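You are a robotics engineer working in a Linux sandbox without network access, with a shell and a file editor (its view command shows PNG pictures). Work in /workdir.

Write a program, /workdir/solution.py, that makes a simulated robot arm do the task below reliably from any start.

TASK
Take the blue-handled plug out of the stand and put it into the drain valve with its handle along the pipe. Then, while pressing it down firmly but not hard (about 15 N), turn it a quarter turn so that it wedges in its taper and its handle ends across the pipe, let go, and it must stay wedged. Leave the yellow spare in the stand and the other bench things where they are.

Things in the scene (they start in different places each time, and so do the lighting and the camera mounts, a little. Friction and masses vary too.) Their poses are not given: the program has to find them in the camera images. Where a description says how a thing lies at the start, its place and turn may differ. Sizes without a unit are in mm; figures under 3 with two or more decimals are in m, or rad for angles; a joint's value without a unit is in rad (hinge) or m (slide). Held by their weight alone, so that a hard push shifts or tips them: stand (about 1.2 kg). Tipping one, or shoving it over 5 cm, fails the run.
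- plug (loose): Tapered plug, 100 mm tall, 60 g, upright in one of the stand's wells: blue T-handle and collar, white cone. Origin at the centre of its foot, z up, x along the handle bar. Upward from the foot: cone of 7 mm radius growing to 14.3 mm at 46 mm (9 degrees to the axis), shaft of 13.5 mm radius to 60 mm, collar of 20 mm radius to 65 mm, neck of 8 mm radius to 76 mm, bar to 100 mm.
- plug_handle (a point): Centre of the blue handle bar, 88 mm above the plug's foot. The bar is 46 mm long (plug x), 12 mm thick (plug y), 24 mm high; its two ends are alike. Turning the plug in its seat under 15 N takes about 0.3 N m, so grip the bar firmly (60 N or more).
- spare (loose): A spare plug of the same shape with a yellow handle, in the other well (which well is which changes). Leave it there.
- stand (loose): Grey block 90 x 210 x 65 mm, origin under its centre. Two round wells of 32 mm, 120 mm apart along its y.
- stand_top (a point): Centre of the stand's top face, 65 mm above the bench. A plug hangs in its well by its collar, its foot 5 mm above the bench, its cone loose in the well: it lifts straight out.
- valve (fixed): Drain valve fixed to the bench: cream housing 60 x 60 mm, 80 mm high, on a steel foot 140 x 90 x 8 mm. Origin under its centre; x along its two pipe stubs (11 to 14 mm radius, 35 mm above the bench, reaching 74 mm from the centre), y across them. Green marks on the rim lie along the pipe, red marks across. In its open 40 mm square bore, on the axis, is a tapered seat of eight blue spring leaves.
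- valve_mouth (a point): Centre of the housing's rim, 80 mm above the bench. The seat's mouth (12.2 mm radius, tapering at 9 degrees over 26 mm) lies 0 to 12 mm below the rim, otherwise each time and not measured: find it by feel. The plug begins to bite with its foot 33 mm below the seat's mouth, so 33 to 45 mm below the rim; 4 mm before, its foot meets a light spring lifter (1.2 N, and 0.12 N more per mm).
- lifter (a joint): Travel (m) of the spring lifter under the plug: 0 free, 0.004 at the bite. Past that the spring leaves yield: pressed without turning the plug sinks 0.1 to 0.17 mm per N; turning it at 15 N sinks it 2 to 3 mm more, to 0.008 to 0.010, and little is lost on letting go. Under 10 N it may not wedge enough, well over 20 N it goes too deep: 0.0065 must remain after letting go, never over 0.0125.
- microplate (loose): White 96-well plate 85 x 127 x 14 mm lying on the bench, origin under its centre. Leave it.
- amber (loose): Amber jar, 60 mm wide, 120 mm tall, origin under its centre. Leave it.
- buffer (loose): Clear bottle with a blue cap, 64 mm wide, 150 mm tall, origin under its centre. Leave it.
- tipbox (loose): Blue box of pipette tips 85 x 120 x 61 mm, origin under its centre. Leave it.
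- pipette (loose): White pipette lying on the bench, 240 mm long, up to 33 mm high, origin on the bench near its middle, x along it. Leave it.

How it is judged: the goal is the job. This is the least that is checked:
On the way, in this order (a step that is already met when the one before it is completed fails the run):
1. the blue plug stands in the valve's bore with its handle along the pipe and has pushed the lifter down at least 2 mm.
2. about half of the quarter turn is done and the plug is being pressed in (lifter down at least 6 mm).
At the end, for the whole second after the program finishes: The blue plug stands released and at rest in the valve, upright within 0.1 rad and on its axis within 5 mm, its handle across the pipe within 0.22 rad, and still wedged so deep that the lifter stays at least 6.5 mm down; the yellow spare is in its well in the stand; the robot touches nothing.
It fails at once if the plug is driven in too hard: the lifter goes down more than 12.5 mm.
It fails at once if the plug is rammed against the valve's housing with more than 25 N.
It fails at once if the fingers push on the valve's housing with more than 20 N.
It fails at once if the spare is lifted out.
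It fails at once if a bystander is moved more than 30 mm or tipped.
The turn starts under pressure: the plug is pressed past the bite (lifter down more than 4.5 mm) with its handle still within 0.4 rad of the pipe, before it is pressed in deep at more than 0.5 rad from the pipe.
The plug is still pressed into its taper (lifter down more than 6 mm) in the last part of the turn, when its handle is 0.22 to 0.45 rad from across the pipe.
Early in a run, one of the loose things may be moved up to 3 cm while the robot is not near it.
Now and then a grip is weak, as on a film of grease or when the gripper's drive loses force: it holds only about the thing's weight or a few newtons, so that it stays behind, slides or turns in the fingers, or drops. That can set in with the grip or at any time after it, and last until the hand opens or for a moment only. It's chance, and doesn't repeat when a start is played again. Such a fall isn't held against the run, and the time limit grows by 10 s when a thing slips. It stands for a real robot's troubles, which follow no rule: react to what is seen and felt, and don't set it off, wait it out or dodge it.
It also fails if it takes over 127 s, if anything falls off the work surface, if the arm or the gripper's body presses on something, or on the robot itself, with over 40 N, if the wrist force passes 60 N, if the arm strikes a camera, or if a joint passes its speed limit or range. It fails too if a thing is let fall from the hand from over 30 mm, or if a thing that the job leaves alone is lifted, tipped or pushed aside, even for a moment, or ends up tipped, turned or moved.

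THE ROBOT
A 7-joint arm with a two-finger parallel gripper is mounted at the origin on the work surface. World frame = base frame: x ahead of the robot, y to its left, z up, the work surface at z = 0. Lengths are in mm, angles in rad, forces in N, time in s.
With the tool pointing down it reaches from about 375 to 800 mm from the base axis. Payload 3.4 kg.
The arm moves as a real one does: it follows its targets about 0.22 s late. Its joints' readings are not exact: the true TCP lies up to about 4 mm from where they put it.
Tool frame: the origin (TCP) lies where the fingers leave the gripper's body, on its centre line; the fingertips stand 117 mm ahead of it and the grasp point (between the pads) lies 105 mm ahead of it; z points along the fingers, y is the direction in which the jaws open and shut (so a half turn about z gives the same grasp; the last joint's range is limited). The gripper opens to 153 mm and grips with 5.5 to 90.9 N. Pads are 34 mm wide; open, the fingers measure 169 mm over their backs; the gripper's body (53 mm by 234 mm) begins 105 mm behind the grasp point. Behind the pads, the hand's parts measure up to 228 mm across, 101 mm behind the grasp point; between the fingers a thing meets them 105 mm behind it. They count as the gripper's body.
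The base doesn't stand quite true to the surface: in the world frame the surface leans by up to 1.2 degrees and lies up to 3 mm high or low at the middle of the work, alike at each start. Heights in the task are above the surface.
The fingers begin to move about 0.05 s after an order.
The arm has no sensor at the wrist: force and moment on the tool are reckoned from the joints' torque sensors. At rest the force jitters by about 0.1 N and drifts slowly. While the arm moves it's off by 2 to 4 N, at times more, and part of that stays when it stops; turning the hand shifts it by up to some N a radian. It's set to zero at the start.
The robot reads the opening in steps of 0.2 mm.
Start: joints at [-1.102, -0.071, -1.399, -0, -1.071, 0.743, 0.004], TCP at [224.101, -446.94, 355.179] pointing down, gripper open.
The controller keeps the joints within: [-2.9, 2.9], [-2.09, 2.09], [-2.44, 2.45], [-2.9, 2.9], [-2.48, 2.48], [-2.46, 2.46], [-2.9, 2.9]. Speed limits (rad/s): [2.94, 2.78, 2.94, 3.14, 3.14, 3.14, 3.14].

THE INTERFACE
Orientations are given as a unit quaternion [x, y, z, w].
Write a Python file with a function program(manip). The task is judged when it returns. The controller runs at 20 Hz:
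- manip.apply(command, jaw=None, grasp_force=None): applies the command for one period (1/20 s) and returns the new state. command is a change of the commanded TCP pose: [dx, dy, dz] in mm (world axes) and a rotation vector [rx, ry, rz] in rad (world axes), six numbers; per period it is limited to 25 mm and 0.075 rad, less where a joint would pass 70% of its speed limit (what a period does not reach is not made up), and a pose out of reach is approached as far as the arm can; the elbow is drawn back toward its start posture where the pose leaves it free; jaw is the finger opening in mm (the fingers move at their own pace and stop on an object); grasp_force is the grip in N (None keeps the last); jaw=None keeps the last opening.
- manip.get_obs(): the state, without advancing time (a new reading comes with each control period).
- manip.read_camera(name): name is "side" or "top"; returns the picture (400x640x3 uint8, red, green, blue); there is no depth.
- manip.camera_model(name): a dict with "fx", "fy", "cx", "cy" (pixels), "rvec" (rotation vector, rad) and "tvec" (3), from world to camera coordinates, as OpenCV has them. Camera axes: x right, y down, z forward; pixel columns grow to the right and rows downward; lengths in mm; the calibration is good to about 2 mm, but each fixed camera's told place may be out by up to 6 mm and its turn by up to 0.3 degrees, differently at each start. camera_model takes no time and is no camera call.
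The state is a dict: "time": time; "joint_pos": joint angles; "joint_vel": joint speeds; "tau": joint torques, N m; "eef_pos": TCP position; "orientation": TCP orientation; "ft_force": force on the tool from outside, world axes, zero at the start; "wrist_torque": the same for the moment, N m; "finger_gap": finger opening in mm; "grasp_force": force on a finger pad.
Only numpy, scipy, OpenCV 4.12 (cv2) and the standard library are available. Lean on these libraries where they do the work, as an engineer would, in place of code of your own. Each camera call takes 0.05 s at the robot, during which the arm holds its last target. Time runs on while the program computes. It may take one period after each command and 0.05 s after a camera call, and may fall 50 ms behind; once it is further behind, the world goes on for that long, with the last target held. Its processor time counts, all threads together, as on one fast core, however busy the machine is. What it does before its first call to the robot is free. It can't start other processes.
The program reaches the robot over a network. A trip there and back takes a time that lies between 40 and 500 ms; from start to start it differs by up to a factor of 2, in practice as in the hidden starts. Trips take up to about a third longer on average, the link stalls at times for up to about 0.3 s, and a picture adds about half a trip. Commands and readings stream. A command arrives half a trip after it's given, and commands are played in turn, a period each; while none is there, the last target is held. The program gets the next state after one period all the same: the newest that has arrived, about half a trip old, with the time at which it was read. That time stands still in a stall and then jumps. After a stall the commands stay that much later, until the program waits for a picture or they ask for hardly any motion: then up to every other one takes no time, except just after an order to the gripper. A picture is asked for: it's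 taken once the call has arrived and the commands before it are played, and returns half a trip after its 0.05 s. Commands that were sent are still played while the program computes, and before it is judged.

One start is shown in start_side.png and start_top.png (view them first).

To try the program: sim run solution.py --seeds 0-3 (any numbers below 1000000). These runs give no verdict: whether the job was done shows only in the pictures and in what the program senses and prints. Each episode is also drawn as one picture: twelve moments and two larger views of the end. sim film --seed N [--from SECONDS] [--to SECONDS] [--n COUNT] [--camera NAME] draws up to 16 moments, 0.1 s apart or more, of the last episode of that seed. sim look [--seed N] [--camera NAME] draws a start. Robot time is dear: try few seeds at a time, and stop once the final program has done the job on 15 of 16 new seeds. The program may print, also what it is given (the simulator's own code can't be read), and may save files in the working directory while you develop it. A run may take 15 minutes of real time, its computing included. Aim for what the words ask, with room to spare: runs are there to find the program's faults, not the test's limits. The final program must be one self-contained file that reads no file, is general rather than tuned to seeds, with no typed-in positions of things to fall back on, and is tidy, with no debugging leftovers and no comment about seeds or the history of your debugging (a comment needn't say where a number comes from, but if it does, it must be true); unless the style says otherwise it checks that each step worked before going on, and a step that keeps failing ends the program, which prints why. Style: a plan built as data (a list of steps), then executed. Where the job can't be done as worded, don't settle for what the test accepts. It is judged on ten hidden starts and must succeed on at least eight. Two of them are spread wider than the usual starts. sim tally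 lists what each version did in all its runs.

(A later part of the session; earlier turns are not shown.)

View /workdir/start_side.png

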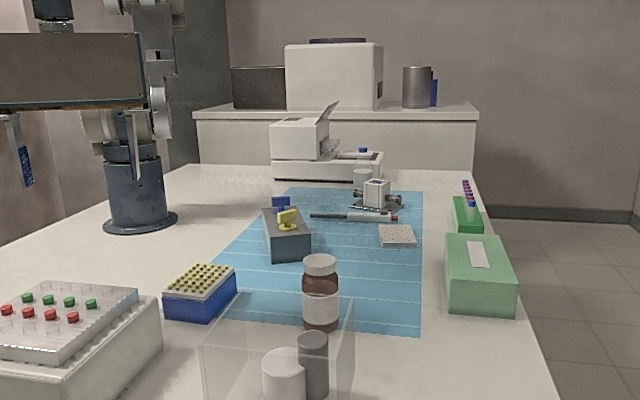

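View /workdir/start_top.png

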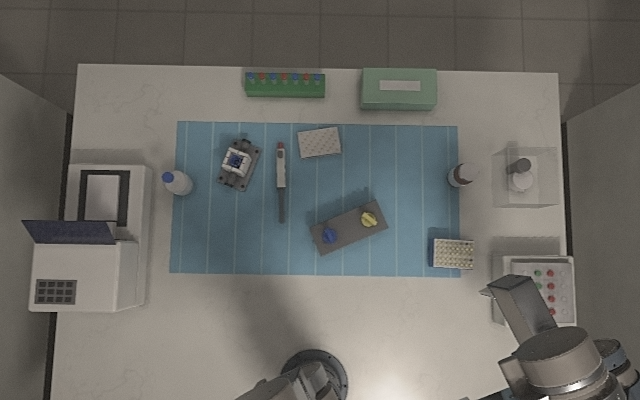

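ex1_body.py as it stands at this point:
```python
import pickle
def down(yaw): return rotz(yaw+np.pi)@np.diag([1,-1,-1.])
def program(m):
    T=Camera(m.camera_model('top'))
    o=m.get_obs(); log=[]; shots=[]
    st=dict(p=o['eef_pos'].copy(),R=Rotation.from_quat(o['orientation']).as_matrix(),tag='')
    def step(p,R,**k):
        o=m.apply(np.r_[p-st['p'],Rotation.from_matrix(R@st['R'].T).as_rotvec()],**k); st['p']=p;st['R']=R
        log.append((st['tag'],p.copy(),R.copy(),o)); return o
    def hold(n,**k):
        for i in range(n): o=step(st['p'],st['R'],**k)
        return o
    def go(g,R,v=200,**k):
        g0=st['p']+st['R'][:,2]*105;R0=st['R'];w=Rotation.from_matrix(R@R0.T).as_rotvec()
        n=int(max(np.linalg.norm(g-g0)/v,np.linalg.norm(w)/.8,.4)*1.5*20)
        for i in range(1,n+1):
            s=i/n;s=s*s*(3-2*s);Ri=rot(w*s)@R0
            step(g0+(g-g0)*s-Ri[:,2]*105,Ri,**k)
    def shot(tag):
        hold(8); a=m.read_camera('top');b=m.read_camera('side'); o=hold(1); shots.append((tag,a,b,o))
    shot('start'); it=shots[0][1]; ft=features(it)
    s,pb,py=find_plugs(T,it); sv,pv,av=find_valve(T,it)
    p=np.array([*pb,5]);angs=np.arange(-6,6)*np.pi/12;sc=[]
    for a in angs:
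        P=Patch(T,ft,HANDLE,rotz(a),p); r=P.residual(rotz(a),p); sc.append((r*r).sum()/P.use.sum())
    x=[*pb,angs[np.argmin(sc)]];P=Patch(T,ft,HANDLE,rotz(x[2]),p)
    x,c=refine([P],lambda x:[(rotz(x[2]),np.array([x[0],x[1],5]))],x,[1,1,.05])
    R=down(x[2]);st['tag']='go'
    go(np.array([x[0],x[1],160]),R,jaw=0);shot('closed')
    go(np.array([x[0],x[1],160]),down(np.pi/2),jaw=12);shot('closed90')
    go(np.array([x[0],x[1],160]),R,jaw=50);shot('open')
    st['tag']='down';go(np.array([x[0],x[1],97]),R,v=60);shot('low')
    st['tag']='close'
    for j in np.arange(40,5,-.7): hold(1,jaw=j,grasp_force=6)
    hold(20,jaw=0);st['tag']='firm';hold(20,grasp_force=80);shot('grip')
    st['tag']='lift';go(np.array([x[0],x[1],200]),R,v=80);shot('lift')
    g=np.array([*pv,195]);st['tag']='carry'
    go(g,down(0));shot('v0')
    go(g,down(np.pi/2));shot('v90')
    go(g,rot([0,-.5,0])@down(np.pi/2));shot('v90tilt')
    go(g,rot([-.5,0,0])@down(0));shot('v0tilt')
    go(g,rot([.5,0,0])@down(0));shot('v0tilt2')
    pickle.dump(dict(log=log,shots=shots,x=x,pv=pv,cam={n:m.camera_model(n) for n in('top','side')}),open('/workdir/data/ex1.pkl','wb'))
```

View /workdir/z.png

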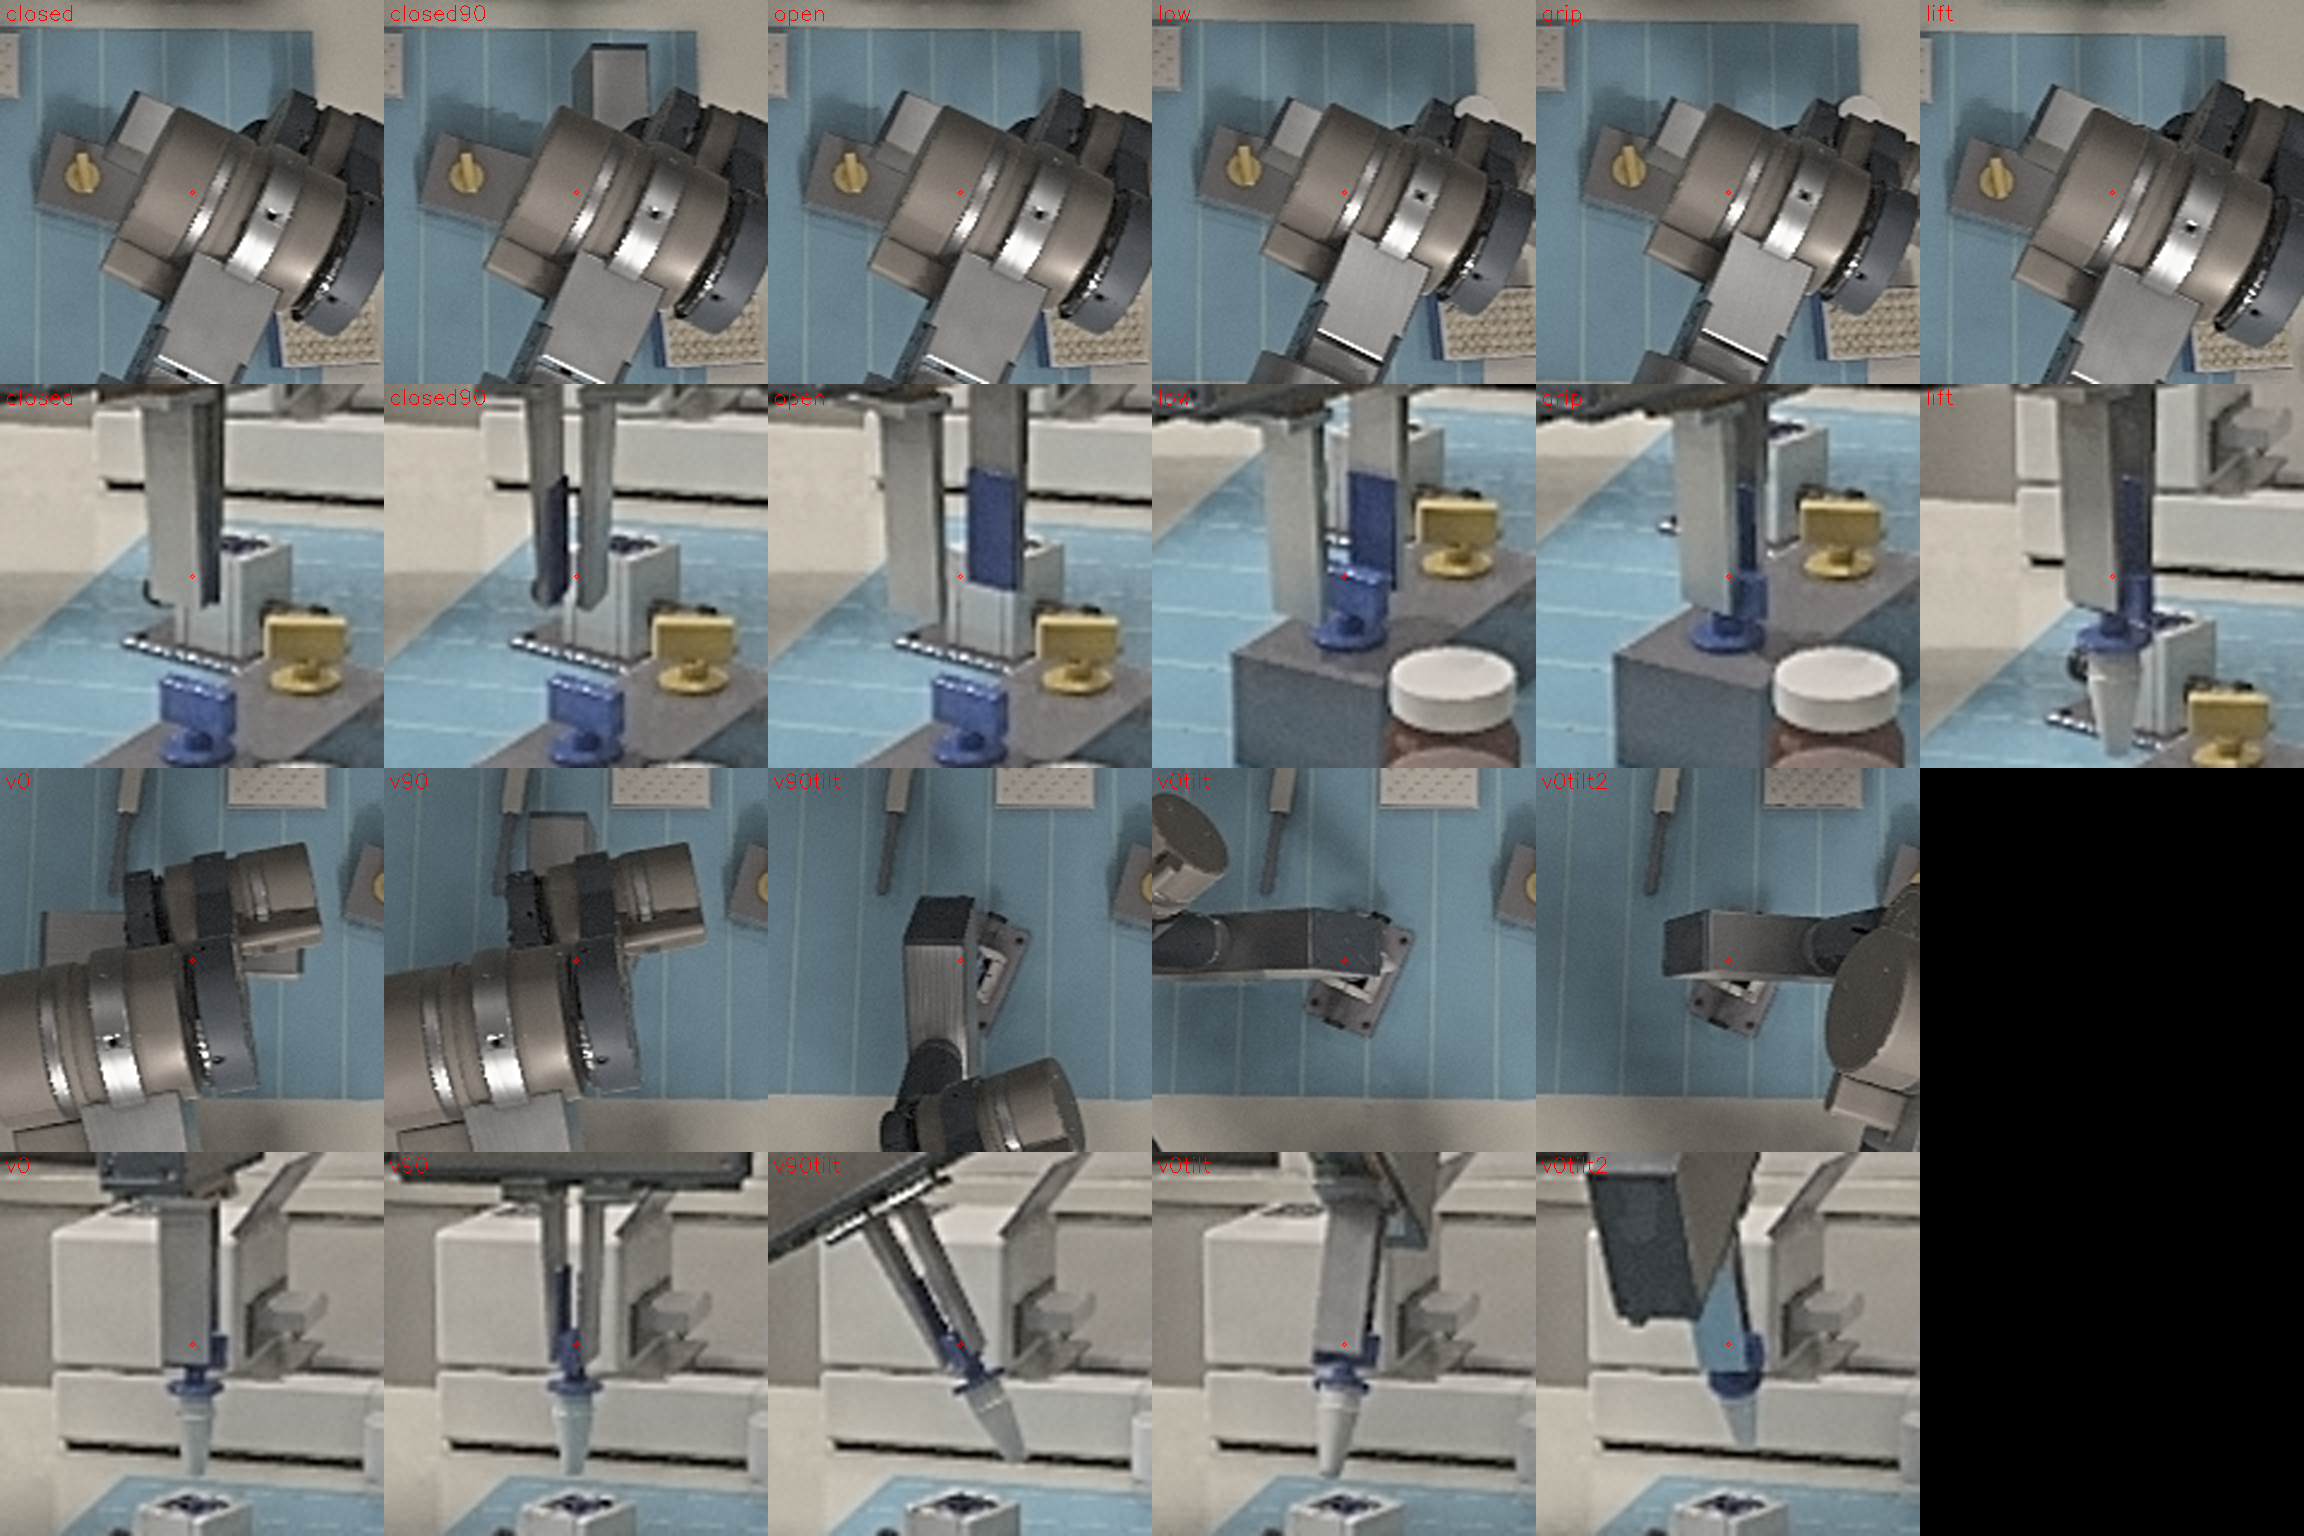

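```bash
cd /workdir; python3 - <<'E'
s=open('ex1_body.py').read()
a=s.index("    shot('start')");b=s.index("    pickle.dump")
s=s[:a]+'''    shot('start')
    def showp(g,tilt,phi): return rotz(np.arctan2(g[1],g[0]))@rot([0,-tilt,0])@down(phi)
    g=np.array([600,-150,170.]);st['tag']='go'
    go(g,showp(g,.7,0),jaw=60,v=300);shot('a')
    go(g,showp(g,.7,.6),v=300);shot('b')
    go(g,showp(g,.9,.9),jaw=80);shot('c')
    g=np.array([560,200,170.])
    go(g,showp(g,.7,.6),jaw=60,v=300);shot('d')
    go(g,showp(g,.7,-.6));shot('e')
    go(g,showp(g,.7,0),jaw=0);shot('f')
    g=np.array([700,-450,200.])
    go(g,down(.7),jaw=70,v=300);shot('g')
    go(g,down(1.65),jaw=30,v=300);shot('h')
    x=pv=None
'''+s[b:].replace('ex1.pkl','ex2.pkl')
open('ex2.py','w').write(open('vis.py').read()+s)
E
sim run ex2.py --seeds 1; sed -e 's/ex1.pkl/ex2.pkl/' -e "s/'top',a,80/'top',a,48/" -e '/^for i,(tag/,$d' v1.py > v2.py; python3 v2.py
```

View /workdir/z.png

```text
seed 1: ran (32.43 s)
  peaks (forces smoothed over 0.04 s; joint_speed as a share of its limit): {'wrist_N': 0.68, 'joint_speed': 0.33}
seed 1 drawn, picture: /workdir/pics/film_14_1.png
1 run
```

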